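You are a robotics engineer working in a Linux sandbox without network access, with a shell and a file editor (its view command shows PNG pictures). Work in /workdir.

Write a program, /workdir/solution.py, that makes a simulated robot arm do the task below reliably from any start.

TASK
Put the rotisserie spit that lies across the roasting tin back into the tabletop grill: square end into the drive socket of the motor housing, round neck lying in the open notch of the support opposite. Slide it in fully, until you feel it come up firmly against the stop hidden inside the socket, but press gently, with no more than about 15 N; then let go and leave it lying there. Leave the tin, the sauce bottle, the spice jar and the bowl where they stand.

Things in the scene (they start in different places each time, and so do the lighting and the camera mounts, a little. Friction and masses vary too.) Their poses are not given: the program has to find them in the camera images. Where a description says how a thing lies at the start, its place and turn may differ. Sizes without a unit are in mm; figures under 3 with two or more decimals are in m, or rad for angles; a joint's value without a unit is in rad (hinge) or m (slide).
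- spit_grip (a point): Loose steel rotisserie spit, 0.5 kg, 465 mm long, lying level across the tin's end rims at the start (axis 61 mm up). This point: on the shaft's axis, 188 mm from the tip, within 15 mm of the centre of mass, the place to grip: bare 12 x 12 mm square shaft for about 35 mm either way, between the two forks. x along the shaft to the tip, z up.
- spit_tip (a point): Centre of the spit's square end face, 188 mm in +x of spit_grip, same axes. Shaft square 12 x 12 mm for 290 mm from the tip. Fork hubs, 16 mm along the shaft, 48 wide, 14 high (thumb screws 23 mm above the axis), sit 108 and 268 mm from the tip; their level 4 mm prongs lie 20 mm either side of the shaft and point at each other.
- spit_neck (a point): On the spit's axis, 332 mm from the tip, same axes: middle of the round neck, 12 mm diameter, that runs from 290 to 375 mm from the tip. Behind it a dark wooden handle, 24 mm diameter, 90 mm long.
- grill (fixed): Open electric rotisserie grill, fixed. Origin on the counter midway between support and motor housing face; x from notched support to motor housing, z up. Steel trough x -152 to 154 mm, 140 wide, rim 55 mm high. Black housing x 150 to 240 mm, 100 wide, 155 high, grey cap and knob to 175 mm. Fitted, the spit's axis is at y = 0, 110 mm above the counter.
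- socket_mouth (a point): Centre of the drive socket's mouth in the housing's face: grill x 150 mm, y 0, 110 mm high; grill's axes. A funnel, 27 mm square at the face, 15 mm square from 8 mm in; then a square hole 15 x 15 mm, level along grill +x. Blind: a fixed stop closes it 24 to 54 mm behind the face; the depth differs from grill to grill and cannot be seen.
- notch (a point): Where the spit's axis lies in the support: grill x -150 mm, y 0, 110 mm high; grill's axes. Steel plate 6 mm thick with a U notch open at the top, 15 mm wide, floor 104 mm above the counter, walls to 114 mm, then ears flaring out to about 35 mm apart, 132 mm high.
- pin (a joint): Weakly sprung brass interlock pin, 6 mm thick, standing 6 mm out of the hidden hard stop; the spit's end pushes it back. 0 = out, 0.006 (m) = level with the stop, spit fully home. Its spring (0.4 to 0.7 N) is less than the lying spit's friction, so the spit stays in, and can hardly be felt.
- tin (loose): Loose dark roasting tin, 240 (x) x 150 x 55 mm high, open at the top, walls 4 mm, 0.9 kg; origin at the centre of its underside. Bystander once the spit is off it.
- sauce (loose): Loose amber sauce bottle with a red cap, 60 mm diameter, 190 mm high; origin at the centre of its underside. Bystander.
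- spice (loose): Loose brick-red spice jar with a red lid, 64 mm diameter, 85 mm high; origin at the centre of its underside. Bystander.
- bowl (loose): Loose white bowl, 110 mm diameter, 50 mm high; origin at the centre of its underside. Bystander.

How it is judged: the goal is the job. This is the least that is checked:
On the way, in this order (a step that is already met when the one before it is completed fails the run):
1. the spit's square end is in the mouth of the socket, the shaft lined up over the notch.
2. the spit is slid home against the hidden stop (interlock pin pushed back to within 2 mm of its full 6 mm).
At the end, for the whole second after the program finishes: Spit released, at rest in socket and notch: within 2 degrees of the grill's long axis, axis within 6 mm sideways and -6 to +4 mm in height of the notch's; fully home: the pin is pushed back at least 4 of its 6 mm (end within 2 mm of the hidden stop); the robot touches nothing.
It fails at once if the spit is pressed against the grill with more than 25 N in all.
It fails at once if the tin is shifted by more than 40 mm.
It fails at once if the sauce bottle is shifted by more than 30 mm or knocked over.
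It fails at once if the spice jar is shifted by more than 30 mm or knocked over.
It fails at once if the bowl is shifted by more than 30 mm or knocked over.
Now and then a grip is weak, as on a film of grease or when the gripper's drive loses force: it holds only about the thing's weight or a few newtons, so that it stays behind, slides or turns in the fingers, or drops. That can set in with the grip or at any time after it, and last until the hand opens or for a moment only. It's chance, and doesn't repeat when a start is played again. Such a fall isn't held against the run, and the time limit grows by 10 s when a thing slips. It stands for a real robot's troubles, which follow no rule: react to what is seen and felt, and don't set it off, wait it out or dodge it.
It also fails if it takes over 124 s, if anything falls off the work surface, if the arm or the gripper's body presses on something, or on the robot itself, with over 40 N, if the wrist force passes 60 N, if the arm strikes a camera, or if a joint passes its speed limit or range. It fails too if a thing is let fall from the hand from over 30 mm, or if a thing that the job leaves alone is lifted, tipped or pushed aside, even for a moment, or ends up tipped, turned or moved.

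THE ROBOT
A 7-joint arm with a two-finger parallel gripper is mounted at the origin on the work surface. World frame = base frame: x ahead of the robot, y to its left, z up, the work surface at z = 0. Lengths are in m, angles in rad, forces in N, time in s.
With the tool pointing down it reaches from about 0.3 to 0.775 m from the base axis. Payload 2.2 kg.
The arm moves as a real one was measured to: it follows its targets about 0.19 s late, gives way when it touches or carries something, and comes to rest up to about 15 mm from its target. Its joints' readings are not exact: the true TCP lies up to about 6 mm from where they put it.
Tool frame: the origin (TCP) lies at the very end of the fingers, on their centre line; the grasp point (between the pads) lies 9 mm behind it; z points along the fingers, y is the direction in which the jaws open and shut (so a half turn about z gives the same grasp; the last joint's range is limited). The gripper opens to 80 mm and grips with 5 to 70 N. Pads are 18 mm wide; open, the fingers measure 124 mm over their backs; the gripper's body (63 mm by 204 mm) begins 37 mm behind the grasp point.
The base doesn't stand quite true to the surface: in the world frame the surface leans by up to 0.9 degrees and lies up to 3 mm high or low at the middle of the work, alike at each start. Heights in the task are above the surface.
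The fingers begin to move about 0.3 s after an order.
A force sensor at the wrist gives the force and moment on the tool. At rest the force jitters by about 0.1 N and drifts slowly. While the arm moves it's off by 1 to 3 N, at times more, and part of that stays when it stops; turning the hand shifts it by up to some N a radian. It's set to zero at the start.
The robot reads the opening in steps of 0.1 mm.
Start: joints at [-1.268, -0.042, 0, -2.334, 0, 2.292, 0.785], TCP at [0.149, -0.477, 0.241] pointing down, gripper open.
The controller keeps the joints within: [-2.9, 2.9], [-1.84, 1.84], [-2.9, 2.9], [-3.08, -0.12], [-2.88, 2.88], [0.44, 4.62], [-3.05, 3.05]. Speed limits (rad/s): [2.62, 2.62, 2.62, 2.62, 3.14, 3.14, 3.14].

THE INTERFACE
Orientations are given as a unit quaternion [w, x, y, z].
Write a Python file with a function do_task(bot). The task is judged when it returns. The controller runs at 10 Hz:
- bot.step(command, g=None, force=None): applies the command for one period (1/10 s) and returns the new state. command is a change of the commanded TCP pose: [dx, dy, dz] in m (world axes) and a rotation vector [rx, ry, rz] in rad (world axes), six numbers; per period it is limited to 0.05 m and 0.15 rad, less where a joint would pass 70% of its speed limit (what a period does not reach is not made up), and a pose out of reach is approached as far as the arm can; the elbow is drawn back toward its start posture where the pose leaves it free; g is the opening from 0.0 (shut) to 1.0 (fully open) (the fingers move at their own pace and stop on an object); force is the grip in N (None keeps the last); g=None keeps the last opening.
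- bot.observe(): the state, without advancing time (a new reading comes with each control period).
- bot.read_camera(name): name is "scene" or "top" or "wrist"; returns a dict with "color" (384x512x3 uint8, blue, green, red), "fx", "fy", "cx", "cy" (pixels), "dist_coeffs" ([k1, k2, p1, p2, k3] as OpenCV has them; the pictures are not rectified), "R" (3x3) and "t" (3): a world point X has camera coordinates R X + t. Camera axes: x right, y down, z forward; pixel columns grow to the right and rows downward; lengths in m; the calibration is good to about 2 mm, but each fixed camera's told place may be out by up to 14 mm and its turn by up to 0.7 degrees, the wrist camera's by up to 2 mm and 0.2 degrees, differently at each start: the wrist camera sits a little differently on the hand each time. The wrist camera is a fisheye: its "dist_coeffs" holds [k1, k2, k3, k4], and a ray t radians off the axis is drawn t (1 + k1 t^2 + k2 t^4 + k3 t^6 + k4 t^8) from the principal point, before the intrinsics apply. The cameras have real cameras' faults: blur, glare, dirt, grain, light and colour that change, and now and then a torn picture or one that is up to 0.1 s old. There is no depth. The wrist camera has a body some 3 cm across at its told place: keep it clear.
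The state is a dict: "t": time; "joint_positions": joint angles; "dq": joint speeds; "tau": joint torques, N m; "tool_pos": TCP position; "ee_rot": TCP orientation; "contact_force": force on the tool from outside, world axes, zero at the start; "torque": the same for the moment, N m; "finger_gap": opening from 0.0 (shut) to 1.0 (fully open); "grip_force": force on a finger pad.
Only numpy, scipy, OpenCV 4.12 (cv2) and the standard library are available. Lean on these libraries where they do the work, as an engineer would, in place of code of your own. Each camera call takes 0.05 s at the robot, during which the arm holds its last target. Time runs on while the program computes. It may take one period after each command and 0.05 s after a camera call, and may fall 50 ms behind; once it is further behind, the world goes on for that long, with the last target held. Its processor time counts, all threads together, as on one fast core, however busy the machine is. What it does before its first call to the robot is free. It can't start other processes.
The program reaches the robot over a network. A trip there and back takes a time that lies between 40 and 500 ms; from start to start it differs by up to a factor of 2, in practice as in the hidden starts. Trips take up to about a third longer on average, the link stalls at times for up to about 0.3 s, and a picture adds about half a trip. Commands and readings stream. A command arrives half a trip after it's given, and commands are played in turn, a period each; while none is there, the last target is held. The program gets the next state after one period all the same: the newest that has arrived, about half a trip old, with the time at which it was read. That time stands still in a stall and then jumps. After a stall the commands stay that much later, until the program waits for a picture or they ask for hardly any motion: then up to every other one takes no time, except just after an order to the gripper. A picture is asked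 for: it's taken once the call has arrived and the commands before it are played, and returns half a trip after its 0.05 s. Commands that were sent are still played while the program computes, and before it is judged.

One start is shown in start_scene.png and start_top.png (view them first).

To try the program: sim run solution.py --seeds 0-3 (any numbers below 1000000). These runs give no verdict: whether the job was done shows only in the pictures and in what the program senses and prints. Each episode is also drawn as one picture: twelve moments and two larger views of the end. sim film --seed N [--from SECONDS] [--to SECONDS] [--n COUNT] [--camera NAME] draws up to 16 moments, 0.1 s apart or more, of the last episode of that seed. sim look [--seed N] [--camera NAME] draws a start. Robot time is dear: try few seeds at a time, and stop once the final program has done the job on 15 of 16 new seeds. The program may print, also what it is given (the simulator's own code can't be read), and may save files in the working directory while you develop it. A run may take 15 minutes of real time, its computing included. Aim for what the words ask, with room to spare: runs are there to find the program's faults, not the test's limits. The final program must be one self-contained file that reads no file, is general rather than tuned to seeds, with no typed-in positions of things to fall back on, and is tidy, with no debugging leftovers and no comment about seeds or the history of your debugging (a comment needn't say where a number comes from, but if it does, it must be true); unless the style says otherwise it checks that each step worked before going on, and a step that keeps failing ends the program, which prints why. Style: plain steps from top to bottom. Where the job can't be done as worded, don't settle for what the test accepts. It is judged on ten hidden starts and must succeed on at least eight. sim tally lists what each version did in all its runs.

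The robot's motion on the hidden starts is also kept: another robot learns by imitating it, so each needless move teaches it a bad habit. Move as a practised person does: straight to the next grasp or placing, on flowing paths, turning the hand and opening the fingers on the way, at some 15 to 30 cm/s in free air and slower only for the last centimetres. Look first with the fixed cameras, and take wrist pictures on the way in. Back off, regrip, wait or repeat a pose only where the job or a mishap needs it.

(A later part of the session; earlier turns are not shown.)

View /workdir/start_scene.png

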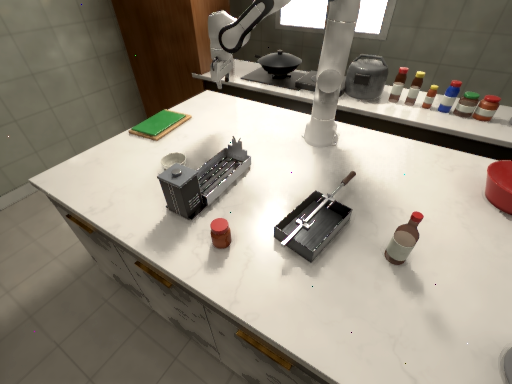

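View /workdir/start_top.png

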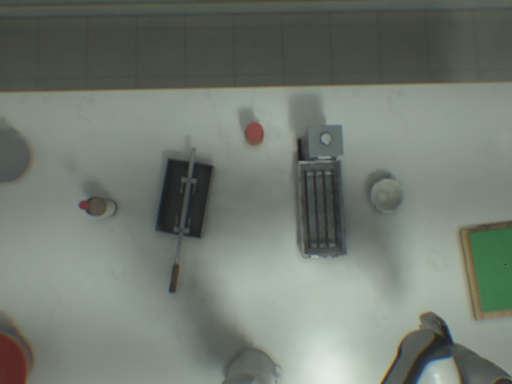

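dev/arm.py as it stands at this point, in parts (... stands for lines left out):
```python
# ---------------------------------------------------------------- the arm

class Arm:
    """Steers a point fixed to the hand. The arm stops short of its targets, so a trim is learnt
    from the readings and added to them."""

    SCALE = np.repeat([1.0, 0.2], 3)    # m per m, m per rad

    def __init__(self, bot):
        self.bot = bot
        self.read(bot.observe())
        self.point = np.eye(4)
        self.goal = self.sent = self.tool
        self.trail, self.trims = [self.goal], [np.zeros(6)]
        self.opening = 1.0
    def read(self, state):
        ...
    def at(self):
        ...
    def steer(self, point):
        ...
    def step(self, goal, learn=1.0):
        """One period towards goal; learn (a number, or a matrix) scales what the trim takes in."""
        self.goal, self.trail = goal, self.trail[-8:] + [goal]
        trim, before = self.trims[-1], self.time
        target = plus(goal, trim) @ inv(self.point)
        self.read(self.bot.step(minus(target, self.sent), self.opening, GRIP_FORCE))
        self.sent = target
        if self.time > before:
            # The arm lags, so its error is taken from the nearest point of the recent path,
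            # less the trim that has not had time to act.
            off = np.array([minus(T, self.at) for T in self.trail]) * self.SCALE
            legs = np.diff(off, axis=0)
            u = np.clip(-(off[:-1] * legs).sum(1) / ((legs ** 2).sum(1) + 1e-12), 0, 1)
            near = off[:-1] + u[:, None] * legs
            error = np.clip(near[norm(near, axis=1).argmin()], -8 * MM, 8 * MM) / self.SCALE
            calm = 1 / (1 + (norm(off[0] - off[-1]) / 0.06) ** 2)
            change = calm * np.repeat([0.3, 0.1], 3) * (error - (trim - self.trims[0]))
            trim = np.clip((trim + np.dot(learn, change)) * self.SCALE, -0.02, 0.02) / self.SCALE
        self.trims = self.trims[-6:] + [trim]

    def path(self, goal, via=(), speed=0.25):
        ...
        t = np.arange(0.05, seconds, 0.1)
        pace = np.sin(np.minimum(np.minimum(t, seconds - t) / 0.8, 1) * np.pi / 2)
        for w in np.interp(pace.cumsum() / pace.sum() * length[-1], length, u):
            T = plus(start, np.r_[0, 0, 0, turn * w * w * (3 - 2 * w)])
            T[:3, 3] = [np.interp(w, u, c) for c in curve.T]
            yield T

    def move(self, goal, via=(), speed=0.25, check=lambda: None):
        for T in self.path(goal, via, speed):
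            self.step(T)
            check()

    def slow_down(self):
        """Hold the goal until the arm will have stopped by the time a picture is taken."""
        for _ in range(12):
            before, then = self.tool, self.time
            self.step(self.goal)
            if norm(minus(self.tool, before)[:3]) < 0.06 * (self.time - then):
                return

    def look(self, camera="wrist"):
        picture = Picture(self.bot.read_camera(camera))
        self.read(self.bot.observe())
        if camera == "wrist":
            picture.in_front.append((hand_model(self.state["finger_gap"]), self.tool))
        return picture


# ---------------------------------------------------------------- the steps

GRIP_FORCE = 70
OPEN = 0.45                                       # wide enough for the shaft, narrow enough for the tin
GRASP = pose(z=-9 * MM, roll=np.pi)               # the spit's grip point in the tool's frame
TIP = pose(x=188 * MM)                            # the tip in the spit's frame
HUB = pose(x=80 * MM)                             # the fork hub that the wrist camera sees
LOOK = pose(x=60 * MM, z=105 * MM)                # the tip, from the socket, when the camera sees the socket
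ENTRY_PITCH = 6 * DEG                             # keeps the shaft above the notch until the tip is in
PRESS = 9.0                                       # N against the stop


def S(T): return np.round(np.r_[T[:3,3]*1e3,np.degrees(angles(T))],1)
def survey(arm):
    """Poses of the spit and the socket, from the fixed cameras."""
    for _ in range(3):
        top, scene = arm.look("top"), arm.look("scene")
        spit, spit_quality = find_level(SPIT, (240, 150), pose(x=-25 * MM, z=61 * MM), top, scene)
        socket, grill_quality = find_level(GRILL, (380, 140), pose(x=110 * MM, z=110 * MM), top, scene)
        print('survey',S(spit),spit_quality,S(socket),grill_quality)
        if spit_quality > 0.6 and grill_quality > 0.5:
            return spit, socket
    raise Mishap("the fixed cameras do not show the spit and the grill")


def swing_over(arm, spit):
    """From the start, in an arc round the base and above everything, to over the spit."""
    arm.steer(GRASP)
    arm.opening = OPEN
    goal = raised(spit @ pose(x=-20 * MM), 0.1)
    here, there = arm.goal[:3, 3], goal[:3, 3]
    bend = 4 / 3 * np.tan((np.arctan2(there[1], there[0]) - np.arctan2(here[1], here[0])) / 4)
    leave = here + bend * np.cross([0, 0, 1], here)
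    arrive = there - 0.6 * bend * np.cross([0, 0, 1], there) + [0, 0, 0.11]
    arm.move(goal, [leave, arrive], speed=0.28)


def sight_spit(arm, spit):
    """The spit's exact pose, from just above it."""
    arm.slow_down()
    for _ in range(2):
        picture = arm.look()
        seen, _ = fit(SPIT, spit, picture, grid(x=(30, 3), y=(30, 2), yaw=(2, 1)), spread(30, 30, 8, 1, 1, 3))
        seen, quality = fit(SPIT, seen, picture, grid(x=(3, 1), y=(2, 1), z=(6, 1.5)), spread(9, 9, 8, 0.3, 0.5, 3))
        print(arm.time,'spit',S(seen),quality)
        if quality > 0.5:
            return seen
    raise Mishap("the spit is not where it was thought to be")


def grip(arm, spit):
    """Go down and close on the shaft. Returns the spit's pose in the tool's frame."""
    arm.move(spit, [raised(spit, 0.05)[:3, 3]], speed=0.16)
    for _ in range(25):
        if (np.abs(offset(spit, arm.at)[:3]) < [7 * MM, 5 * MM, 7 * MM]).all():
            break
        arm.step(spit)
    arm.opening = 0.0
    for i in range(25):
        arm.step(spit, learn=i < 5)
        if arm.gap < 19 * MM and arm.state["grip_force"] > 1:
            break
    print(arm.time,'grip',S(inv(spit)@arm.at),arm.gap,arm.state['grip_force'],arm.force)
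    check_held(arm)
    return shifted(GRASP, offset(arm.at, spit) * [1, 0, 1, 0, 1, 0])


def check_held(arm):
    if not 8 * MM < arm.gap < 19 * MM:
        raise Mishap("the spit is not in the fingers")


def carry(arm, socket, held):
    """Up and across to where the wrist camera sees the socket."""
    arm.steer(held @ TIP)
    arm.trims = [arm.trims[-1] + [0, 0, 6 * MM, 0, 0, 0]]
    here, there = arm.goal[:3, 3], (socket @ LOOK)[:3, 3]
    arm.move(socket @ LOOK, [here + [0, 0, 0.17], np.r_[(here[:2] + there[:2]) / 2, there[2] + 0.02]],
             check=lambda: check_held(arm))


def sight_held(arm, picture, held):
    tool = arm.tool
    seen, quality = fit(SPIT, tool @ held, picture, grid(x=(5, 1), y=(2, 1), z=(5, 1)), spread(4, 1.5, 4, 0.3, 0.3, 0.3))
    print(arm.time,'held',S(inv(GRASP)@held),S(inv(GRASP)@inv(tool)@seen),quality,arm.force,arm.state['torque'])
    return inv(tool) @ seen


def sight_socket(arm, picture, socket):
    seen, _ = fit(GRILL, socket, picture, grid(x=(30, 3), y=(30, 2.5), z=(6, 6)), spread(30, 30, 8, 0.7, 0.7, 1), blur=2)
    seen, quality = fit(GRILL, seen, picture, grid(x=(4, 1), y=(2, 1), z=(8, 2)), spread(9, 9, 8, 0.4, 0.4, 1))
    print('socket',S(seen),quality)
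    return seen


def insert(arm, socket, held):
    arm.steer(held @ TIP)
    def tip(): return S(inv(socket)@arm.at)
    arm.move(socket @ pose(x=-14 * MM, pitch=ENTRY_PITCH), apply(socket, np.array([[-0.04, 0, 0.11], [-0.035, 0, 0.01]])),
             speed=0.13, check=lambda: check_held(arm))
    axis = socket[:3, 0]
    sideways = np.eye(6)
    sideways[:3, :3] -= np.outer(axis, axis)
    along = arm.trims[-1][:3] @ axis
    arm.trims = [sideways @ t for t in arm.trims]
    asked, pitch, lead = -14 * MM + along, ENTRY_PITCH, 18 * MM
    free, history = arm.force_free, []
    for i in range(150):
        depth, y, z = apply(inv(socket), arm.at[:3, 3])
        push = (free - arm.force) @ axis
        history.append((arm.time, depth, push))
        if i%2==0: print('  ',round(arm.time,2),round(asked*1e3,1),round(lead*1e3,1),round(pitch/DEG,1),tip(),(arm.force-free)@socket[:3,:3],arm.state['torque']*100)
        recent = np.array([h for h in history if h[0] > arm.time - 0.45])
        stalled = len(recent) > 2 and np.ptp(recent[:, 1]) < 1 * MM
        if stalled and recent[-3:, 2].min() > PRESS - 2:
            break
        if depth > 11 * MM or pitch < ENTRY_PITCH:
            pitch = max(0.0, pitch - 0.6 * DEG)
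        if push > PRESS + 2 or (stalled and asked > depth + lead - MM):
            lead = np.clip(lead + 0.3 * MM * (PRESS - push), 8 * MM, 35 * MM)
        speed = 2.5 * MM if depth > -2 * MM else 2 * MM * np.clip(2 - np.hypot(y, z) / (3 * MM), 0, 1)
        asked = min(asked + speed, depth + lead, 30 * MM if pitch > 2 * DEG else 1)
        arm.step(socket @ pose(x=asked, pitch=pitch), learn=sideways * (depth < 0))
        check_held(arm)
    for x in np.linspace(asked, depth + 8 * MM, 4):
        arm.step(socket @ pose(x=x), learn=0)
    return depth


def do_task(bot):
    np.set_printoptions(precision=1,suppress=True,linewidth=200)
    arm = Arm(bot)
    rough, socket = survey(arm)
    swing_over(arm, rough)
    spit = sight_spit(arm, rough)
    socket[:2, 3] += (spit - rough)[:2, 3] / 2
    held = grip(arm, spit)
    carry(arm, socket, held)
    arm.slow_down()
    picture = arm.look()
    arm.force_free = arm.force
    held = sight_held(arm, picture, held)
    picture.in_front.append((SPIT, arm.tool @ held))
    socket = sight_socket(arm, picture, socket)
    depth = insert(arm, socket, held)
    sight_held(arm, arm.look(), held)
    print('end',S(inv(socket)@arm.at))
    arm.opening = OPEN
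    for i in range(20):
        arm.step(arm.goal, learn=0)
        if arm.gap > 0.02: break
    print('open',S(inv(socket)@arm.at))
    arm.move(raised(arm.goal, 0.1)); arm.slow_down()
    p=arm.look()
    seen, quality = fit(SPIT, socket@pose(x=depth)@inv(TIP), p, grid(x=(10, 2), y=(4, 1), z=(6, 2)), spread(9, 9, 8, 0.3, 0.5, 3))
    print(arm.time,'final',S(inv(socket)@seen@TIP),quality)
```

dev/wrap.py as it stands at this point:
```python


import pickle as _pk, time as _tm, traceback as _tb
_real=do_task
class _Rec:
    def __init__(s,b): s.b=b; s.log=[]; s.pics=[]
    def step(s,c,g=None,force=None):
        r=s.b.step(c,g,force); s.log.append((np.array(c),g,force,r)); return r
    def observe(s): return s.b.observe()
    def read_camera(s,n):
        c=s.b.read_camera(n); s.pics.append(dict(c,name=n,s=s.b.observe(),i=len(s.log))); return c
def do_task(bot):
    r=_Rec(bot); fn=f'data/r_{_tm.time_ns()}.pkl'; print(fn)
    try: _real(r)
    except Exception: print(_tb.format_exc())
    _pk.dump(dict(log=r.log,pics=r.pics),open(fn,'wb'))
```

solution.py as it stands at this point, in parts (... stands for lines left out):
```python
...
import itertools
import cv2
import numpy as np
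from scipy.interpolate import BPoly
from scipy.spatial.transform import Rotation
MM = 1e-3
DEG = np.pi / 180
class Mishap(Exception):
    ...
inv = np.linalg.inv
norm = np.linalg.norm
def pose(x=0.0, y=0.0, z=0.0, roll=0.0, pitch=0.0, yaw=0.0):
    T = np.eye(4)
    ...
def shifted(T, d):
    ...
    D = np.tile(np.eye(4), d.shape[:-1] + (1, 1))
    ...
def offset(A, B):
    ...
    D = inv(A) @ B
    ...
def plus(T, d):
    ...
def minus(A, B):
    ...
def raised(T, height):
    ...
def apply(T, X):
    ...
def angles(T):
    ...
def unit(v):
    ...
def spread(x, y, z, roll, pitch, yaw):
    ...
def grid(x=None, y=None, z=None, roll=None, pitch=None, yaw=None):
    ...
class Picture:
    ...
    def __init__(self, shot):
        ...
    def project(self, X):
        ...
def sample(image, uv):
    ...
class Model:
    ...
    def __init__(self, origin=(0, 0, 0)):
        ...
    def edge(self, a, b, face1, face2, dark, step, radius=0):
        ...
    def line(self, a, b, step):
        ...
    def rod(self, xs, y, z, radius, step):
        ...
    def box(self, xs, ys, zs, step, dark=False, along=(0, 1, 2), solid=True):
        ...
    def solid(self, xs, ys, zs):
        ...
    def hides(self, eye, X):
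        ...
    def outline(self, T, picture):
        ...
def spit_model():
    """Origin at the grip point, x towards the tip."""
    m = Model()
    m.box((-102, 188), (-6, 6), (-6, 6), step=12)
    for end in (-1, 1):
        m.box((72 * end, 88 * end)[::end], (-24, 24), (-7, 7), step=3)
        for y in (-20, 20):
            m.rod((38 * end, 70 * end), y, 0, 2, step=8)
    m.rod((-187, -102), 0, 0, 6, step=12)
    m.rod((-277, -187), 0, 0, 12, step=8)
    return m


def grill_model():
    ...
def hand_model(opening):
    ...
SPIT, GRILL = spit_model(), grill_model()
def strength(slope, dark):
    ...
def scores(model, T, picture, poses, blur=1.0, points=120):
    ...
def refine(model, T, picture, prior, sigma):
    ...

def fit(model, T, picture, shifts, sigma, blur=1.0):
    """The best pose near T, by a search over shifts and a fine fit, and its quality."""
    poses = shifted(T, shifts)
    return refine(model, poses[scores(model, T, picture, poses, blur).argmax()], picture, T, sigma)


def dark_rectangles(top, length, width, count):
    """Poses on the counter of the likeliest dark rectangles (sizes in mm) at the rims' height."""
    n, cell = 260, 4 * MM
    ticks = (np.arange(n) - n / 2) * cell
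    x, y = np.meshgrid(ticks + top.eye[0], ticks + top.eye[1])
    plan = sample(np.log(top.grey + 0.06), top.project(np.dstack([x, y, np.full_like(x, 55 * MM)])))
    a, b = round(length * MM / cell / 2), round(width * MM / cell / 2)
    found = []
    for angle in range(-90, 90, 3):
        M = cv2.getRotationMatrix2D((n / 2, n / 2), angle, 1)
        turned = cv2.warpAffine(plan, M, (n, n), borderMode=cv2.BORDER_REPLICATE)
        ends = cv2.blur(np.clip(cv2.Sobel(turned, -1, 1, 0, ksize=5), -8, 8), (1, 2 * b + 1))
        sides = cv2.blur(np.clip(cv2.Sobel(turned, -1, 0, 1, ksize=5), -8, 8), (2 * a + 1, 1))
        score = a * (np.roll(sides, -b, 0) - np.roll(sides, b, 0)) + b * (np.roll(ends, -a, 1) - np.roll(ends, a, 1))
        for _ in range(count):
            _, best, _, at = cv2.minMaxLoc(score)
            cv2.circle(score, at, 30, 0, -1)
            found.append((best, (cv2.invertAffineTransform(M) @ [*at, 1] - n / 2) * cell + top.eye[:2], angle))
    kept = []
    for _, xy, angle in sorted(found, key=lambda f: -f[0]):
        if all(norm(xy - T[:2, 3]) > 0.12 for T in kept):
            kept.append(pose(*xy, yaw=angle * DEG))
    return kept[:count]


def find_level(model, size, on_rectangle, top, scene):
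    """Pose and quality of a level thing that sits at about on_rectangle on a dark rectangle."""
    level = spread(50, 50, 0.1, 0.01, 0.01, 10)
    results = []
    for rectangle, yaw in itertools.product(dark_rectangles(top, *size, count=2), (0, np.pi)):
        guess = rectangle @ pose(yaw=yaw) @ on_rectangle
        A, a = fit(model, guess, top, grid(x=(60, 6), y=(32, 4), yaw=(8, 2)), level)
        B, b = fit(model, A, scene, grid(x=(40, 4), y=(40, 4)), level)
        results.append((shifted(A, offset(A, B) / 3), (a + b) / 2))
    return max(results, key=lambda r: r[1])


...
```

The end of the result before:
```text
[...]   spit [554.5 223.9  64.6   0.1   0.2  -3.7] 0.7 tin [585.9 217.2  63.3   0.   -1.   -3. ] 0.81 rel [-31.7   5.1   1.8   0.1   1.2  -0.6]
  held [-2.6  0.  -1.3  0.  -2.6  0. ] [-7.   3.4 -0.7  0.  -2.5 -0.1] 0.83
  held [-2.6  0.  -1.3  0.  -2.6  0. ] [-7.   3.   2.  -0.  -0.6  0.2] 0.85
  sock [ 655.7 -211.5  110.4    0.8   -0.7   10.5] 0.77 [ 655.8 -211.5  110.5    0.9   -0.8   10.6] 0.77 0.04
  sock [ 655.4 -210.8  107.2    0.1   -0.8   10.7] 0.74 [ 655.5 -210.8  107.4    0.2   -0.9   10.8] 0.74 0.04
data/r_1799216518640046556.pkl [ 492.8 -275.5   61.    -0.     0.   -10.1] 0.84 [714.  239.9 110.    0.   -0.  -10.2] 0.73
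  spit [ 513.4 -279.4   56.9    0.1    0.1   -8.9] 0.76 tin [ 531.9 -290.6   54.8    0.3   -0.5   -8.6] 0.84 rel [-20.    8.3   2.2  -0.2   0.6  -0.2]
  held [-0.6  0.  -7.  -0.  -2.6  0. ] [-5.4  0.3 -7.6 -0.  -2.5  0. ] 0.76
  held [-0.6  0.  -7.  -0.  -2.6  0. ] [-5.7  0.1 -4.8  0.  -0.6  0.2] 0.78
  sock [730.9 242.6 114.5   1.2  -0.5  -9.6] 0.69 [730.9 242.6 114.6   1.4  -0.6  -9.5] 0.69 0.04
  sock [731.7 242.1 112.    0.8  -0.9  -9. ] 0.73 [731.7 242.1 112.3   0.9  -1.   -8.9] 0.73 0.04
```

```bash
cd /workdir; python3 - <<'E'
s=open('dev/head.py').read()
a=s.index('def fit(');b=s.index('def dark_rect')
s=s[:a]+'''def fit(model, guess, picture, sigma, *grids):
    """The best pose near guess, and its quality: a search and a fine fit for each grid, coarse to fine."""
    T = guess
    for i, shifts in enumerate(grids):
        poses = shifted(T, shifts)
        best = poses[scores(model, T, picture, poses, blur=len(grids) - i).argmax()]
        T, quality = refine(model, best, picture, guess, sigma)
    return T, quality


'''+s[b:]
s=s.replace("fit(model, guess, top, grid(x=(60, 6), y=(32, 4), yaw=(8, 2)), level)","fit(model, guess, top, level, grid(x=(60, 6), y=(32, 4), yaw=(8, 2)))")
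s=s.replace("fit(model, A, scene, grid(x=(40, 4), y=(40, 4)), level)","fit(model, A, scene, level, grid(x=(40, 4), y=(40, 4)))")
s=s.replace("m.box((72 * end, 88 * end)[::end], (-24, 24), (-7, 7), step=3)","m.box((80 * end - 7.7, 80 * end + 7.7), (-23.6, 23.6), (-6.7, 6.7), step=3)    # hubs, less their bevel")
s=s.replace('''def tin_model''','''def shaft_model():
    m = Model()
    m.rod((-187, 188), 0, 0, 6, step=10)
    return m


def tin_model''')
s=s.replace("SPIT, TIN, GRILL = spit_model(), tin_model(), grill_model()","SPIT, SHAFT, TIN, GRILL = spit_model(), shaft_model(), tin_model(), grill_model()")
s=s.rstrip()+'''


def find_fallen(picture, near):
    """Pose and quality of a spit that lies anyhow below the wrist camera: first the lines that
    could be its shaft, then its place, height and slope along each of them."""
    flat = pose(*near[:2, 3], 0.06, yaw=angles(near)[2])
    lines = shifted(flat, grid(y=(150, 2), yaw=(40, 1)))
    ends = apply(lines, np.array([[-0.1, 0, 0], [0.1, 0, 0]]))
    score = scores(SHAFT, flat, picture, lines, blur=1.2)
    results = []
    for _ in range(12):
        best = score.argmax()
        score[norm(ends - ends[best], axis=2).max(1) < 8 * MM] = 0
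        rays = ends[best] - picture.eye
        poses = []
        for z, rise in itertools.product(np.arange(0.01, 0.135, 0.012), np.arange(-0.04, 0.041, 0.01)):
            if z > abs(rise) * 1.5:
                rear, front = picture.eye + rays * ((z + np.array([-rise, rise]) - picture.eye[2]) / rays[:, 2])[:, None]
                x, y, up = unit(front - rear)
                poses.append(shifted(pose(*(rear + front) / 2, pitch=-np.arcsin(up), yaw=np.arctan2(y, x)), grid(x=(100, 4))))
        poses = np.concatenate(poses)
        T = poses[scores(SPIT, lines[best], picture, poses, blur=1.2).argmax()]
        results.append(refine(SPIT, T, picture, T, spread(10, 5, 10, 10, 4, 2)))
    return max(results, key=lambda r: r[1])


'''
open('dev/head.py','w').write(s)

s=open('dev/arm.py').read()
s=s[:s.index('# ---------------------------------------------------------------- the steps')]
s=s.replace('''    def move(self, goal, via=(), speed=0.25, check=lambda: None):
        for T in self.path(goal, via, speed):
            self.step(T)
            check()
''','''    def move(self, goal, via=(), speed=0.25, check=lambda: None):
        """A move whose end must be exact."""
        for T in self.path(goal, via, speed):
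            self.step(T)
            check()

    def travel(self, goal, via=(), speed=0.25, load=0.0, check=lambda: None):
        """A move through free air. The old trim fades, leaving one for the sag under the load (N)."""
        for T in self.path(goal, via, speed):
            self.trims = [0.8 * self.trims[-1] + 0.2 * np.array([0, 0, load * self.SAG, 0, 0, 0])]
            self.step(T, learn=0)
            check()
''')
s=s.replace('''# m per m, m per rad
''','''# m per m, m per rad
    SAG = 1.2 * MM                      # per N
''')
s=s.replace('''            before, then = self.tool, self.time
            self.step(self.goal)''','''            before, then = self.tool, self.time
            self.step(self.goal, learn=0)''')
s=s.replace("/ 0.06) ** 2)","/ 0.09) ** 2)")
s+='''# ---------------------------------------------------------------- the steps

GRIP_FORCE = 70
OPEN = 0.45                             # wide enough for the shaft, narrow enough for the tin
WEIGHT = 4.9                            # N
PRESS = 9.0                             # N against the stop
GRASP = pose(z=-9 * MM, roll=np.pi)     # the spit in the tool's frame, when gripped as planned
TIP = pose(x=188 * MM)                  # the tip in the spit's frame
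HUB = pose(x=80 * MM)                   # the fork hub under the wrist camera
LOOK = pose(x=60 * MM, z=105 * MM)      # where the tip is, from the socket, when the camera sees the socket
ENTRY_PITCH = 6 * DEG                   # keeps the shaft above the notch until the tip is in
AIMS = [(0, 0), (0, 5), (0, -5), (5, 0), (-5, 0)]    # mm beside and above the socket, should the tip miss
ATTEMPTS = 5


def survey(arm):
    """Poses of the spit and the socket, from the fixed cameras."""
    for _ in range(3):
        top, scene = arm.look("top"), arm.look("scene")
        spit, spit_quality = find_level(SPIT, (240, 150), pose(x=-25 * MM, z=61 * MM), top, scene)
        socket, grill_quality = find_level(GRILL, (380, 140), pose(x=110 * MM, z=110 * MM), top, scene)
        print('survey',S(spit),round(spit_quality,2),S(socket),round(grill_quality,2)) #D
        if spit_quality > 0.6 and grill_quality > 0.5:
            return spit, socket
    raise Mishap("the fixed cameras do not show the spit and the grill")


def hover(spit):
    return raised(spit @ pose(x=-15 * MM), 0.1)


def swing_over(arm, spit):
    """From the start to over the spit, in an arc round the base that stays above the grill."""
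    arm.steer(GRASP)
    arm.opening = OPEN
    here, there = arm.goal[:3, 3], hover(spit)[:3, 3]
    bend = 4 / 3 * np.tan((np.arctan2(there[1], there[0]) - np.arctan2(here[1], here[0])) / 4)
    leave = here + bend * np.cross([0, 0, 1], here)
    arrive = there - 0.6 * bend * np.cross([0, 0, 1], there) + [0, 0, 0.11]
    arm.travel(hover(spit), [leave, arrive], speed=0.28)
    arm.slow_down()


def sight_on_tin(arm, spit):
    """The spit's exact pose, from just above it. The tin's outline gives the height and slope best."""
    for _ in range(2):
        picture = arm.look()
        seen, quality = fit(SPIT, spit, picture, spread(30, 30, 8, 0.3, 0.3, 3),
                            grid(x=(36, 3), y=(36, 2), yaw=(2, 1)), grid(x=(3, 1), y=(2, 1), z=(6, 1.5)))
        tin, tin_quality = fit(TIN, seen @ pose(x=25 * MM), picture, spread(40, 40, 8, 1, 1, 10),
                               grid(x=(30, 5), y=(24, 3), yaw=(8, 2)), grid(z=(6, 2)))
        print(arm.time,'spit',S(seen),round(quality,2),'tin',S(tin),round(tin_quality,2)) #D
        if quality > 0.5:
            return shifted(tin, offset(tin, seen) * [1, 1, 0.5, 0, 0, 1]) if tin_quality > 0.6 else seen
    raise Mishap("the spit is not where the fixed cameras put it")


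def check_clear(arm, free):
    if norm(arm.force - free) > 12:
        raise Mishap("the hand ran into something")


def holding(arm):
    return arm.opening == 0 and 8 * MM < arm.gap < 19 * MM


def check_held(arm):
    if not holding(arm):
        raise Mishap("the spit is not in the fingers")


def grip(arm, spit):
    """Go down and close on the shaft. Returns the spit's pose in the tool's frame."""
    free = arm.force
    goal = raised(spit, np.clip(16 * MM - spit[2, 3], 0, 5 * MM))    # fingertips clear of the counter
    arm.move(goal, [raised(goal, 0.06)[:3, 3]], speed=0.16, check=lambda: check_clear(arm, free))
    for _ in range(25):
        if (np.abs(offset(goal, arm.at)[:3]) < np.array([9, 6, 10]) * MM).all():
            break
        arm.step(goal)
        check_clear(arm, free)
    arm.opening = 0.0
    for i in range(25):
        arm.step(goal, learn=i < 5)
        if arm.gap < 19 * MM and arm.state["grip_force"] > 1:
            break
    print(arm.time,'grip',S(inv(spit)@arm.at),round(arm.gap*1e3,1),round(arm.state['grip_force']),arm.force) #D
    check_held(arm)
    held = shifted(GRASP, offset(arm.at, spit) * [1, 0, 1, 0, 1, 0])
    arm.steer(held @ TIP)
    return held


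def carry(arm, socket):
    """Up and across, to where the wrist camera sees the socket."""
    here, there = arm.goal[:3, 3], (socket @ LOOK)[:3, 3]
    top = there[2] + 0.02
    if abs(apply(inv(socket), here)[1]) < 0.15:    # close to the housing: rise clear of it first
        via = [np.r_[here[:2], top], np.r_[here[:2] - 0.04 * socket[:2, 0], top], np.r_[here[:2], top]]
    else:
        via = [np.r_[here[:2], top], np.r_[(here[:2] + there[:2]) / 2, top]]
    arm.travel(socket @ LOOK, via, load=WEIGHT, check=lambda: check_held(arm))
    arm.slow_down()


def sight_held(arm, picture, held):
    """The spit's pose in the tool's frame: checked, and searched afresh if it has slipped."""
    check_held(arm)
    expected = arm.tool @ held
    seen, quality = fit(SPIT, expected, picture, spread(5, 2, 3, 0.3, 0.2, 0.3), grid(x=(8, 1), y=(3, 1), z=(3, 1)))
    print(arm.time,'held',S(inv(GRASP)@held),S(inv(arm.tool@GRASP)@seen),round(quality,2),arm.force,round(arm.state['grip_force'])) #D
    if quality < 0.68 or abs(offset(expected @ HUB, seen @ HUB)[2]) > 4 * MM:
        for roll in (0, 90 * DEG):
            T, q = fit(SPIT, arm.tool @ GRASP @ pose(roll=roll), picture, spread(30, 2, 4, 0.3, 15, 0.3),
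                       shifted_search(roll), grid(x=(2, 1), y=(2, 1), z=(2, 1)))
            print('   slipped?',S(inv(arm.tool@GRASP)@T),round(q,2)) #D
            if q > quality + 0.03:
                seen, quality = T @ pose(roll=-roll), q
    if quality < 0.55:
        raise Mishap("the spit has turned in the fingers")
    held = inv(arm.tool) @ seen
    arm.steer(held @ TIP)
    return held


def shifted_search(roll):
    if roll:
        return grid(x=(36, 2), y=(6, 3), z=(2, 2), yaw=(21, 1.5))
    return grid(x=(36, 2), y=(2, 2), z=(6, 3), pitch=(21, 1.5))


def sight_socket(arm, picture, socket, held):
    """The socket's exact pose, from above it."""
    for _ in range(2):
        picture.in_front.append((SPIT, arm.tool @ held))
        seen, quality = fit(GRILL, socket, picture, spread(30, 30, 8, 0.4, 0.5, 1),
                            grid(x=(33, 3), y=(33, 2.2), z=(6, 6)), grid(x=(4, 1), y=(2, 1), z=(6, 2)))
        print('socket',S(seen),round(quality,2),'tip',S(inv(seen)@arm.at)) #D
        if quality > 0.5:
            return seen
        picture = arm.look()
    raise Mishap("the wrist camera does not show the socket")


def line_up(arm, socket, free):
    """Back past the housing and down, ending with the tip heading for the mouth."""
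    def check():
        check_held(arm)
        check_clear(arm, free)

    via = apply(socket, np.array([[-42, 0, 110], [-45, 0, 5]]) * MM)
    arm.move(socket @ pose(x=-7 * MM, pitch=ENTRY_PITCH), via, speed=0.14, check=check)


def slide_in(arm, socket, free, pitch):
    """Feed the tip in, lay the neck into the notch and push. True if the spit came up firmly against
    something. The target never leads the hand by more than lead, which bounds the force however
    late the readings are."""
    axis = socket[:3, 0]
    sideways = np.eye(6)
    sideways[:3, :3] -= np.outer(axis, axis)
    asked = apply(inv(socket), plus(arm.goal, arm.trims[-1])[:3, 3])[0]
    arm.trims = [sideways @ trim for trim in arm.trims]
    lead, give, dragged, firm, history = 20 * MM, np.zeros(2), 0.0, False, []
    for tick in range(150):
        check_held(arm)
        depth, *aside = apply(inv(socket), arm.at[:3, 3])
        force = (arm.force - free) @ socket[:3, :3]
        push = -force[0]
        if tick%3==0: print('  ',round(arm.time,2),round(asked*1e3,1),round(lead*1e3,1),round(pitch/DEG,1),give*1e3,S(inv(socket)@arm.at),force,round(arm.state['grip_force'])) #D
        if history and push > 3 and depth > 15 * MM:
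            dragged += depth - history[-1][1]
        history.append((arm.time, depth, push))
        recent = np.array([h for h in history if h[0] > arm.time - 0.45])
        stalled = np.ptp(recent[:, 0]) > 0.25 and np.ptp(recent[:, 1]) < 0.8 * MM
        firm = stalled and recent[-3:, 2].min() > PRESS - 2
        if firm or dragged > 10 * MM or depth > 64 * MM:
            break

        if push > PRESS + 2 or (stalled and asked > depth + lead - MM):
            lead = np.clip(lead + 0.3 * MM * (PRESS - push), 8 * MM, 36 * MM)
        if depth > 8 * MM or pitch < ENTRY_PITCH:
            pitch = max(0.0, pitch - 0.7 * DEG)
        if depth > 0:    # in the socket: yield to what socket and notch do beyond bearing the weight
            give += 0.25 * MM * (force[1:] - np.clip(force[1:], [-1.5, -1], [1.5, WEIGHT]))
        advance = 2.5 * MM * (1 if depth > -2 * MM else np.clip(2 - norm(aside) / (3 * MM), 0, 1))
        asked = min(asked + advance, depth + lead, 32 * MM if pitch > 2 * DEG else np.inf)
        arm.step(socket @ pose(asked, *give, pitch=pitch), learn=sideways * (depth < 0))
    print('  ',round(arm.time,2),'end',firm,round(dragged*1e3,1),S(inv(socket)@arm.at),force) #D
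    for x in np.linspace(asked, min(asked, depth + 8 * MM), 3)[1:]:    # ease off without drawing back
        arm.step(socket @ pose(x, *give, pitch=pitch), learn=0)
    return firm


def tip_depth(arm, socket):
    return apply(inv(socket), arm.at[:3, 3])[0]


def back_out(arm, socket):
    """Away from the housing's face and up again to look."""
    via = apply(socket, np.array([[-45, 0, 5], [-42, 0, 110]]) * MM)
    arm.travel(socket @ LOOK, via, speed=0.14, load=WEIGHT, check=lambda: check_held(arm))
    arm.slow_down()


def enter(arm, socket, held):
    """From above the housing into the socket. Returns whether the stop was felt, and socket and held as last seen."""
    for y, z in AIMS:
        picture, free = arm.look(), arm.force
        held = sight_held(arm, picture, held)
        socket = sight_socket(arm, picture, socket, held)
        aim = socket @ pose(y=y * MM, z=z * MM)
        line_up(arm, aim, free)
        firm = slide_in(arm, aim, free, ENTRY_PITCH)
        held = sight_held(arm, arm.look(), held)
        if tip_depth(arm, socket) > 16 * MM:
            return firm, aim, held
        print("the tip did not go into the socket")
        back_out(arm, socket)
    raise Mishap("the tip keeps missing the socket")


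def let_go(arm, held):
    """Open and rise. Between a fork's prongs there is room to open only a little."""
    arm.steer(GRASP)
    arm.opening = OPEN if abs(offset(GRASP, held)[0]) < 22 * MM else 0.22
    for _ in range(25):
        arm.step(arm.goal, learn=0)
        if arm.gap > 15 * MM:
            break
    else:
        raise Mishap("the fingers do not open")
    _, _, yaw = angles(arm.goal)
    arm.travel(pose(*arm.goal[:2, 3], arm.goal[2, 3] + 0.1, yaw=yaw), speed=0.2)
    arm.slow_down()


def check_seated(arm, socket, spit):
    """The spit must lie in socket and notch, as deep as when it was pressed home."""
    seen, quality = fit(SPIT, spit, arm.look(), spread(9, 5, 4, 1, 0.7, 2), grid(x=(10, 2), y=(6, 1.5), z=(6, 2)))
    tip, notch = apply(inv(socket) @ seen, np.array([[188, 0, 0], [-144, 0, 0]]) * MM)
    print(arm.time,'final',tip*1e3,notch*1e3,S(inv(spit)@seen),round(quality,2)) #D
    if quality < 0.5 or offset(spit, seen)[0] < -6 * MM or max(norm(tip[1:]), norm(notch[1:])) > 12 * MM:
        raise Mishap("the spit does not lie home in the grill")


def put_back(arm, rest):
    """Lay a spit that sits badly in the fingers back on the tin, whose rims level it."""
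    arm.steer(GRASP)
    here = arm.goal[:3, 3]
    arm.travel(raised(rest, 0.03), [np.r_[here[:2], 0.26], np.r_[rest[:2, 3], 0.26]], speed=0.2, load=WEIGHT,
               check=lambda: check_held(arm))
    arm.travel(rest, speed=0.05)
    arm.slow_down()
    let_go(arm, GRASP)


def find_again(arm, near):
    """Look for the spit round where it was last, go over it and sight it from there."""
    arm.steer(GRASP)
    arm.opening = OPEN
    high = pose(*near[:2, 3], 0.29, yaw=angles(near)[2])
    arm.travel(high, [np.r_[arm.goal[:2, 3], 0.29]])
    arm.slow_down()
    spit, quality = find_fallen(arm.look(), near)
    print(arm.time,'fallen',S(spit),round(quality,2)) #D
    if quality < 0.45:
        raise Mishap("the spit is not to be seen")
    spit = spit @ pose(roll=-angles(spit)[0])
    arm.travel(hover(spit), [np.r_[spit[:2, 3], 0.26]], speed=0.2)
    arm.slow_down()
    picture = arm.look()
    spit, quality = max((fit(SPIT, spit @ pose(roll=roll * DEG), picture, spread(15, 10, 15, 10, 5, 3),
                             grid(x=(12, 3), y=(8, 2), z=(15, 5), pitch=(4, 4)), grid(x=(2, 1), z=(4, 2), pitch=(3, 1)))
                         for roll in (0, -35, 35, 90)), key=lambda r: r[1])
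    print(arm.time,'again',S(spit),round(quality,2)) #D
    if quality < 0.5:
        raise Mishap("the spit is not to be seen from close by")
    return spit @ pose(roll=-angles(spit)[0])


def do_task(bot):
    arm = Arm(bot)
    try:
        rest, socket = survey(arm)
    except Mishap as why:
        print("Giving up:", why)
        return
    swing_over(arm, rest)

    for attempt in range(ATTEMPTS):
        try:
            if attempt == 0:
                spit = rest = sight_on_tin(arm, rest)
            else:
                if holding(arm):
                    put_back(arm, rest)
                spit = find_again(arm, arm.tool @ GRASP)

            free = arm.force - [0, 0, WEIGHT]
            held = grip(arm, spit)

            tip = apply(inv(socket), (spit @ TIP)[:3, 3])
            if tip[0] > 8 * MM and norm(tip[1:]) < 15 * MM:    # still in the socket after a slip
                firm = slide_in(arm, arm.at @ pose(x=-tip[0]), free, pitch=0.0)
                held = sight_held(arm, arm.look(), held)
            else:
                carry(arm, socket)
                firm, socket, held = enter(arm, socket, held)

            spit = arm.tool @ held
            let_go(arm, held)
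            if not firm:
                raise Mishap("the stop was not felt firmly")
            check_seated(arm, socket, spit)
            print("The spit is home.")
            return
        except Mishap as why:
            print(f"Attempt {attempt + 1} failed:", why)
    print("Giving up after", ATTEMPTS, "attempts.")
'''
open('dev/arm.py','w').write(s)
s=open('dev/wrap.py').read()
s=s.replace("_real=do_task","_real=do_task\nnp.set_printoptions(precision=1,suppress=True,linewidth=200)\ndef S(T): return np.round(np.r_[T[:3,3]*1e3,np.degrees(angles(T))],1)")
open('dev/wrap.py','w').write(s)
E
cat > dev/build.sh <<'E'
cd /workdir
cat dev/head.py dev/arm.py dev/wrap.py > dev/try.py
cat dev/head.py dev/arm.py | grep -v '#D$' > solution.py
E
mkdir -p data/v2; mv data/r_* data/v2; sh dev/build.sh; sim run dev/try.py --seeds 2,5,6,7
```

```text
seed 2: ran (26.37 s, 0.86 s of it while the program computed)
  peaks (forces smoothed over 0.04 s; joint_speed as a share of its limit): {'wrist_N': 10.06, 'joint_speed': 0.2}
  printed:
    data/r_1799216922447599055.pkl
    survey [ 550.2 -233.8   61.     0.    -0.    -9.8] 0.85 [683.2 201.8 110.    0.    0.   -9.3] 0.76
    5.3667 spit [ 550.  -244.1   60.4   -0.1   -0.1   -9.1] 0.84 tin [ 569.9 -249.1   57.1    0.4   -0.5   -9.1] 0.87
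    8.325 grip [ 1.9 -0.4  3.1 -0.   0.2 -0.1] 11.4 70 [-1.2  0.7  2.8]
    12.3833 held [-1.9  0.  -3.1 -0.  -0.2  0. ] [-4.9  0.9 -4.9  0.1 -0.2 -0.1] 0.76 [-0.   0.2 -5.1] 70
    socket [684.6 198.2 112.9   0.5  -0.3  -9.3] 0.7 tip [50.6  0.4 93.3 -0.3  0.4  0.2]
       14.18 -6.8 20.0 6.0 [0. 0.] [-32.7  -3.5  39.6  -1.7   5.2  -0.2] [ 0.  -0.1  0.6] 70
       14.49 -12.9 20.0 6.0 [0. 0.] [-29.  -11.7  13.   -1.5   6.3  -0.8] [ 0.2 -0.3 -0.4] 70
       14.8 -12.9 20.0 6.0 [0. 0.] [-17.4 -12.1   4.1  -1.2   6.4  -0.9] [ 0.2 -0.3 -0.2] 70
       15.08 -12.9 20.0 6.0 [0. 0.] [-20.   -5.5   3.9  -0.9   6.4  -0.6] [-0.6  0.2  0.2] 70
       15.4 -12.2 20.0 6.0 [0. 0.] [-20.3  -2.8   4.7  -0.7   6.2  -0.5] [ 0.1 -0.   0.3] 70
       15.68 -10.3 20.0 6.0 [0. 0.] [-20.   -1.4   3.9  -0.5   6.1  -0.4] [0.3 0.5 0. ] 70
       15.99 -3.8 20.0 6.0 [0. 0.] [-19.8  -0.6   2.1  -0.4   6.1  -0.3] [-0.2 -0.2  0.2] 70
       16.29 0.8 20.0 6.0 [0. 0.] [-18.7  -1.    1.2  -0.3   6.   -0.2] [ 0.2  0.  -0.1] 70
       16.58 4.3 20.0 6.0 [0. 0.] [-13.3  -0.9   0.7  -0.1   5.9  -0.2] [-0.1 -0.2 -0.1] 70
       16.79 11.7 20.0 6.0 [0. 0.] [-8.1 -0.8  0.8  0.   5.7 -0.2] [-0.1 -0.6 -0.2] 70
       17.19 14.8 20.0 6.0 [0. 0.] [-3.7  0.4  0.5  0.2  5.6 -0.1] [-0.7 -0.4 -0.1] 70
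       17.49 20.8 20.0 6.0 [0. 0.] [ 3.6  0.8  1.1  0.3  5.3 -0.1] [ 0.3 -0.4 -0.5] 70
       17.8 27.0 20.0 6.0 [0. 0.] [ 8.5  1.2  0.9  0.4  5.1 -0.1] [-0.3 -0.5  0.1] 70
       18.1 31.9 20.0 3.9 [0. 0.] [14.4  1.1  1.3  0.6  4.9 -0.1] [-0.3  0.4 -0.5] 70
       18.38 34.5 20.0 1.8 [0. 0.] [20.3  1.1  0.7  0.6  4.8 -0.1] [ 0.1 -0.1  0.1] 70
       18.69 41.5 20.0 0.0 [0. 0.] [22.6  0.8 -1.7  0.6  4.6 -0.2] [ 0.6 -0.5  1.1] 70
       18.97 46.5 20.0 0.0 [0. 0.] [28.   2.  -2.6  1.   3.2 -0.3] [-0.6 -0.5  0.2] 70
       19.3 50.5 20.0 0.0 [-0.3  0. ] [35.8  0.7 -1.9  0.9  1.4  0.2] [-0.6 -2.4  1.9] 70
       19.59 56.4 20.0 0.0 [-0.9  0. ] [36.6  0.7 -3.   0.9  1.2  0.3] [-1.4 -2.1  0.9] 70
       19.89 57.2 20.0 0.0 [-1.1  0. ] [38.6  0.4 -2.8  0.9  1.1  0.2] [-2.2 -1.4  0.5] 70
       20.2 61.3 20.0 0.0 [-1.5  0. ] [41.4  0.1 -4.1  0.9  1.   0.1] [-4.4 -2.5  1.7] 70
       20.48 62.7 21.3 0.0 [-2.2  0. ] [41.4  0.1 -4.   0.9  1.   0.1] [-5.2 -2.5  1.7] 70
       20.78 65.0 23.6 0.0 [-3.1  0. ] [41.5  0.1 -4.1  0.9  1.   0.1] [-7.6 -3.1  2.7] 70
       20.9 end True 0.7 [41.5  0.  -4.1  0.9  1.   0.1] [-7.6 -3.3  3. ]
    21.7833 held [-4.9  0.9 -4.9  0.1 -0.2 -0.1] [-4.1  1.2 -2.3  0.  -0.2  0.1] 0.7 [-6.2 -1.9 -0.5] 70
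    24.8583 final [42.1  1.9 -2.8] [-289.9   -0.5    1.4] [-0.1  0.5 -2.2  0.6 -0.2  0.1] 0.76
    The spit is home.
seed 5: ran (25.72 s, 0.84 s of it while the program computed)
  peaks (forces smoothed over 0.04 s; joint_speed as a share of its limit): {'wrist_N': 9.11, 'joint_speed': 0.21}
  printed:
    data/r_1799216922446631273.pkl
    survey [561.1 215.8  61.    0.    0.  -17.8] 0.85 [ 658.9 -280.6  110.     0.    -0.    -5.9] 0.74
    6.325 spit [570.7 219.2  66.9   0.2   0.3 -17.2] 0.79 tin [587.1 210.8  62.8  -0.   -0.3 -16.8] 0.86
    9.0833 grip [ 1.2  0.6  3.3 -0.2  0.2 -0.1] 11.4 70 [-1.9 -1.3  3.9]
    12.9167 held [-1.2  0.  -3.3  0.  -0.2  0. ] [-2.6  0.4 -6.9  0.1 -0.2 -0.2] 0.84 [-0.4 -0.8 -4.6] 70
    socket [ 669.  -280.9  106.6    0.    -0.6   -4.7] 0.73 tip [44.2 -1.8 99.  -0.7  0.7 -1.6]
       14.78 -5.8 20.0 6.0 [0. 0.] [-34.9   4.8  29.2   1.1   5.8  -0.7] [ 1.  -0.7 -0.3] 70
       15.1 -14.9 20.0 6.0 [0. 0.] [-25.2   9.4   5.8   1.    6.5   0.3] [ 0.2  1.4 -0.6] 70
       15.41 -14.9 20.0 6.0 [0. 0.] [-19.    5.4   2.4   0.8   6.5   0.4] [ 0.3  0.1 -0.2] 70
       15.7 -10.4 20.0 6.0 [0. 0.] [-20.7  -0.2   2.6   0.6   6.5   0.1] [ 0.3 -0.2 -0.6] 70
       16.0 -3.0 20.0 6.0 [0. 0.] [-20.1  -0.4   3.3   0.5   6.3   0.2] [ 0.  -0.2  0.1] 70
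       16.29 1.3 20.0 6.0 [0. 0.] [-17.4   3.6   3.5   0.5   6.1   0.6] [ 0.6  0.3 -0.2] 70
       16.6 2.4 20.0 6.0 [0. 0.] [-10.5   4.1   4.    0.3   5.8   0.6] [ 0.6  0.7 -0.7] 70
       16.9 5.5 20.0 6.0 [0. 0.] [-7.1  2.   1.6  0.2  5.9  0.5] [ 0.2 -0.   0.1] 70
       17.19 13.0 20.0 6.0 [0. 0.] [-6.2  0.2  0.   0.2  5.9  0.4] [ 0.3  0.2 -0.1] 70
       17.5 16.3 20.0 6.0 [0. 0.] [-1.2  0.1  1.1  0.   5.7  0.3] [-0.   0.3  0.4] 70
       17.79 23.8 20.0 6.0 [0. 0.] [ 5.7 -0.1  1.6 -0.1  5.4  0.2] [ 0.   0.5 -0.4] 70
       18.1 28.9 20.0 5.3 [0. 0.] [11.1 -0.7  2.1 -0.3  5.1  0.2] [0.4 0.4 0. ] 70
       18.37 32.0 20.0 3.2 [0. 0.] [18.1 -1.   2.  -0.4  4.8  0.2] [-0.4  0.5  0.5] 70
       18.7 37.0 20.0 1.1 [0. 0.] [22.2 -0.7  0.4 -0.4  4.7  0.3] [0.1 0.9 0.6] 70
       19.0 44.5 20.0 0.0 [0. 0.] [27.7 -1.9 -0.1 -0.8  3.1  0.3] [-0.4  1.5  0.4] 70
       19.28 52.0 20.0 0.0 [0.7 0. ] [34.  -0.9  0.1 -1.1  1.4  0.3] [0.1 1.5 1. ] 70
       19.58 56.3 20.0 0.0 [0.7 0. ] [36.8 -0.9  0.7 -1.1  0.7  0.3] [-0.5  0.5  1.7] 70
       19.91 60.8 20.0 0.0 [0.7 0. ] [43.4 -0.3  1.8 -1.2  0.4  0.5] [-0.1  1.1  2.1] 70
       20.17 65.5 20.0 0.0 [0.9 0.1] [45.5 -0.2  2.1 -1.2  0.3  0.5] [-4.7  2.1  5.2] 70
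       20.5 66.3 20.8 0.0 [1.3 0.2] [45.6 -0.3  2.  -1.2  0.3  0.5] [-7.1  2.3  5.2] 70
       20.7 end True 0.6 [45.6 -0.3  1.4 -1.1  0.5  0.5] [-7.6  2.1  5.2]
    21.4417 held [-2.6  0.4 -6.9  0.1 -0.2 -0.2] [ -3.1   1.3 -10.4   0.1  -0.1  -0.3] 0.79 [-5.7  1.8  2.2] 70
    24.2667 final [45.2 -0.7 -2.6] [-286.7   -3.     2.1] [ 0.3 -0.8  0.7  1.   0.1  0. ] 0.76
    The spit is home.
seed 6: ran (28.17 s, 0.88 s of it while the program computed)
  peaks (forces smoothed over 0.04 s; joint_speed as a share of its limit): {'wrist_N': 10.16, 'joint_speed': 0.2}
  printed:
    data/r_1799216922446680044.pkl
    survey [ 552.2 -243.1   61.     0.    -0.     1.1] 0.84 [713.7 220.2 110.    0.   -0.   -2.7] 0.79
    5.8167 spit [ 556.9 -242.8   61.3    0.1   -0.     1.5] 0.81 tin [ 581.6 -232.2   58.5    0.1   -0.4    3.7] 0.84
    8.975 grip [ 2.  -0.7  3.   0.1  0.2 -0.2] 11.4 70 [-2.3  0.4  3.2]
    13.3583 held [-1.9  0.  -3.   0.  -0.2 -0. ] [-3.4 -0.1 -1.1  0.1 -0.1  0. ] 0.77 [-1.  -0.2 -4.5] 70
    socket [724.8 223.6 115.1   0.5  -0.5  -2.6] 0.75 tip [43.7 -6.9 97.  -0.4  0.4  0.2]
       15.24 -8.0 20.0 6.0 [0. 0.] [-30.9   1.2  45.4  -1.4   5.1   0.3] [-0.6  1.1  0.3] 70
       15.57 -13.6 20.0 6.0 [0. 0.] [-31.8  -8.1  15.5  -1.3   6.4  -0.7] [-1.3  0.5 -0.7] 70
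       15.85 -13.6 20.0 6.0 [0. 0.] [-20.5 -10.6   4.5  -1.1   6.7  -0.9] [ 0.6 -0.6 -0.2] 70
       16.18 -13.6 20.0 6.0 [0. 0.] [-19.   -7.    3.4  -0.8   6.6  -0.8] [-0.3 -0.4  0.7] 70
       16.46 -12.7 20.0 6.0 [0. 0.] [-19.9  -1.8   4.2  -0.6   6.4  -0.6] [0.2 0.  0.3] 70
       16.76 -8.8 20.0 6.0 [0. 0.] [-19.5  -0.2   3.2  -0.4   6.3  -0.5] [ 0.2 -0.5  0. ] 70
       17.05 -1.5 20.0 6.0 [0. 0.] [-19.4   0.9   1.4  -0.3   6.2  -0.4] [-0.1 -0.2  0.3] 70
       17.34 4.0 22.7 6.0 [0. 0.] [-18.2  -0.1   0.9  -0.2   6.1  -0.3] [-0.5  0.5  0. ] 70
       17.65 6.4 22.7 6.0 [0. 0.] [-14.9  -1.4  -0.5  -0.1   6.   -0.2] [-0.8  0.1 -0.3] 70
       17.98 12.1 22.7 6.0 [0. 0.] [-6.9 -1.2  0.7  0.1  5.6 -0.2] [-0.4 -0.3  0.5] 70
       18.27 18.7 22.7 6.0 [0. 0.] [-2.8 -0.8  0.   0.2  5.5 -0.1] [-0.2  0.1  0.2] 70
       18.57 21.7 22.7 6.0 [0. 0.] [ 1.4  0.5  1.1  0.3  5.3 -0.1] [0.  0.2 0.1] 70
       18.86 28.7 22.7 6.0 [0. 0.] [ 8.5  0.5  1.8  0.4  4.9 -0.1] [-0.6 -0.2  0.2] 70
       19.17 32.0 22.7 3.9 [0. 0.] [14.6  0.6  1.4  0.5  4.7 -0.1] [-0.3 -0.1  0.2] 70
       19.48 34.5 22.7 1.8 [0. 0.] [19.   0.4  1.8  0.4  4.8 -0.1] [-0.3 -0.3  0.4] 70
       19.77 42.0 22.7 0.0 [0. 0.] [23.7  0.   0.   0.4  4.7 -0.2] [ 0.4 -0.   0.6] 70
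       20.07 48.4 22.7 0.0 [0. 0.] [27.2  1.9 -1.5  0.7  3.6 -0.1] [-1.4 -3.4  4.9] 70
       20.35 51.1 22.7 0.0 [-0.6  0. ] [32.6 -0.7  0.   0.9  2.  -0.3] [-1.1 -2.2  2.3] 70
       20.68 58.5 22.7 0.0 [-1.  0.] [36.2 -1.1 -1.5  0.9  1.1 -0.2] [-1.  -1.9  2.2] 70
       20.98 59.6 22.7 0.0 [-1.3  0. ] [39.  -1.3 -0.9  0.9  1.  -0.2] [-1.3 -1.   2.2] 70
       21.27 64.7 22.7 0.0 [-1.5  0. ] [45.6 -1.3  0.3  1.   0.5 -0.2] [-1.  -1.   2.3] 70
       21.57 69.1 22.7 0.0 [-2.3  0.6] [46.4 -1.3  0.4  1.   0.5 -0.2] [-6.1 -3.3  6.1] 70
       21.86 70.7 24.3 0.0 [-3.5  1.2] [46.4 -1.2  0.3  1.   0.6 -0.2] [-6.9 -2.7  5. ] 70
       22.16 71.6 25.0 0.0 [-4.4  1.2] [46.9 -1.  -1.   0.8  1.  -0.1] [-9.6 -2.9  5.2] 70
       22.16 end True 1.3 [46.9 -1.  -1.   0.8  1.  -0.1] [-9.6 -2.9  5.2]
    23.1583 held [-3.4 -0.1 -1.1  0.1 -0.1  0. ] [-4.8  0.2 -0.   0.2 -0.1  0.2] 0.72 [-7.5 -1.7  2.3] 70
    26.6333 final [46.3  0.  -2.5] [-285.6   -0.9    3.6] [ 0.  -0.2 -2.1  0.6 -0.1  0. ] 0.78
    The spit is home.
seed 7: ran (48.79 s, 2.5 s of it while the program computed)
  peaks (forces smoothed over 0.04 s; joint_speed as a share of its limit): {'wrist_N': 10.06, 'joint_speed': 0.21}
  printed:
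    data/r_1799216922446635995.pkl
    survey [537.2 208.9  61.    0.   -0.   13.2] 0.86 [ 688.2 -239.1  110.    -0.     0.    -6.4] 0.78
    6.9 spit [552.9 212.5  55.6   0.1  -0.4  13.6] 0.74 tin [567.3 220.2  63.4  -0.7  -0.8  14.7] 0.88
    9.95 grip [ 2.2 -1.5  3.8 -0.5  0.1 -0.2] 11.4 70 [-1.5 -0.2  2.4]
    Attempt 1 failed: the spit is not in the fingers
    14.025 fallen [553.5 208.6  69.8   2.2   3.   13.4] 0.84
    17.5 again [552.2 209.   65.8   3.4   1.3  13.4] 0.8
    20.6083 grip [ 0.9 -0.3  2.4  0.1 -0.   0.2] 11.5 52 [-0.3 -0.5  1.2]
    Attempt 2 failed: the spit is not in the fingers
    24.275 fallen [553.6 209.4  69.4   2.7   3.2  13.7] 0.84
    27.375 again [552.2 209.8  65.7   3.1   1.4  13.6] 0.8
    30.3083 grip [ 0.8 -0.2  2.5  0.1  0.   0.1] 11.4 70 [-1.5  0.5  0.8]
    34.7 held [-0.8  0.  -2.5  0.  -0.  -0. ] [-3.2  2.  -0.7 -0.1 -0.   0.2] 0.77 [-0.5  0.  -5.2] 70
    socket [ 698.7 -242.3  109.4    0.2   -0.    -5.6] 0.59 tip [ 41.3   3.7 101.1  -0.8   0.   -1. ]
       36.5 -7.3 20.0 6.0 [0. 0.] [-34.7   0.3  41.6   0.8   5.3  -0.9] [-1.1  0.1  0.2] 70
       36.81 -15.9 20.0 6.0 [0. 0.] [-33.9   5.7  13.9   0.9   6.6  -0.3] [-1.5  0.1 -0.4] 70
       37.11 -15.9 20.0 6.0 [0. 0.] [-21.    7.2   3.7   0.8   6.7   0.3] [ 1.2 -0.4  0. ] 70
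       37.4 -15.9 20.0 6.0 [0. 0.] [-20.8   3.2   2.5   0.6   6.7   0.2] [-0.   0.5 -0. ] 70
       37.67 -9.6 20.0 6.0 [0. 0.] [-20.9  -0.3   3.3   0.4   6.5   0.1] [0.2 0.1 0.1] 70
       37.98 -4.0 20.0 6.0 [0. 0.] [-20.6  -2.    3.4   0.3   6.3   0.1] [-0.   0.   0.1] 70
       38.29 0.1 20.0 6.0 [0. 0.] [-19.4   0.2   2.1   0.3   6.2   0.4] [-0.3  0.3  0.7] 70
       38.61 2.7 20.0 6.0 [0. 0.] [-15.6   3.1   1.6   0.3   6.    0.7] [ 0.3  0.3 -0.2] 70
       38.91 7.7 20.0 6.0 [0. 0.] [-10.5   3.3   0.1   0.2   5.9   0.7] [0.4 0.3 0.2] 70
       39.21 11.2 20.0 6.0 [0. 0.] [-7.7  2.1  0.1  0.1  5.8  0.6] [-0.2  0.2  0.3] 70
       39.51 14.9 20.0 6.0 [0. 0.] [-3.1  0.3  0.4 -0.   5.6  0.5] [-0.4 -0.2 -0.7] 70
       39.79 20.6 20.0 6.0 [0. 0.] [ 2.  -0.2  0.7 -0.1  5.4  0.4] [-0.4 -0.5 -0.1] 70
       40.05 23.5 20.0 6.0 [0. 0.] [ 4.  -0.5 -0.4 -0.2  5.3  0.3] [-0.8  0.2  0.2] 70
       40.4 27.8 20.0 6.0 [0. 0.] [10.3  0.6 -0.8 -0.3  5.1  0.3] [-0.5 -0.7 -1.1] 70
       40.69 32.0 20.0 3.9 [ 0.  -0.2] [15.1  0.4 -1.4 -0.3  5.   0.3] [-0.6  0.2 -1. ] 70
       41.01 34.5 20.0 1.8 [ 0.  -0.3] [18.2  0.4 -1.2 -0.3  5.   0.3] [ 0.1  0.7 -1.2] 70
       41.28 40.5 20.0 0.0 [ 0.  -0.3] [21.3  0.4 -2.7 -0.3  4.8  0.3] [-0.2  0.1  0.7] 70
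       41.56 45.7 20.0 0.0 [ 0.  -0.3] [26.6 -0.2 -2.7 -0.6  3.3  0.4] [-1.5  0.4  0. ] 70
       41.9 51.2 20.0 0.0 [ 0.2 -0.3] [32.6  1.4 -3.1 -0.9  1.4  0.6] [-1.   2.   1.7] 70
       42.21 53.1 20.0 0.0 [ 0.5 -0.3] [33.3  1.4 -2.5 -0.9  1.3  0.6] [-1.7  1.5  2.1] 70
       42.48 57.8 24.2 0.0 [ 0.5 -0.3] [35.   1.3 -2.1 -0.9  1.1  0.5] [-3.7  1.2  4. ] 70
       42.81 59.4 24.2 0.0 [1.4 0.5] [35.2  1.2 -2.1 -0.9  1.1  0.5] [-9.   3.   6.5] 70
       42.91 end True 1.6 [35.2  1.2 -2.1 -0.9  1.1  0.5] [-9.   2.9  6.6]
    43.875 held [-3.2  2.  -0.7 -0.1 -0.   0.2] [-3.   2.1 -3.7  0.  -0.  -0.2] 0.7 [-6.1  3.2  1.4] 70
    47.2667 final [36.3 -1.3 -5.3] [-295.6   -1.5   -0.4] [ 1.2 -1.  -1.   0.8 -0.4 -0.1] 0.75
    The spit is home.
seed 2 drawn, picture: /workdir/pics/film_20_2.png
seed 5 drawn, picture: /workdir/pics/film_20_5.png
seed 6 drawn, picture: /workdir/pics/film_20_6.png
seed 7 drawn, picture: /workdir/pics/film_20_7.png
4 run
```

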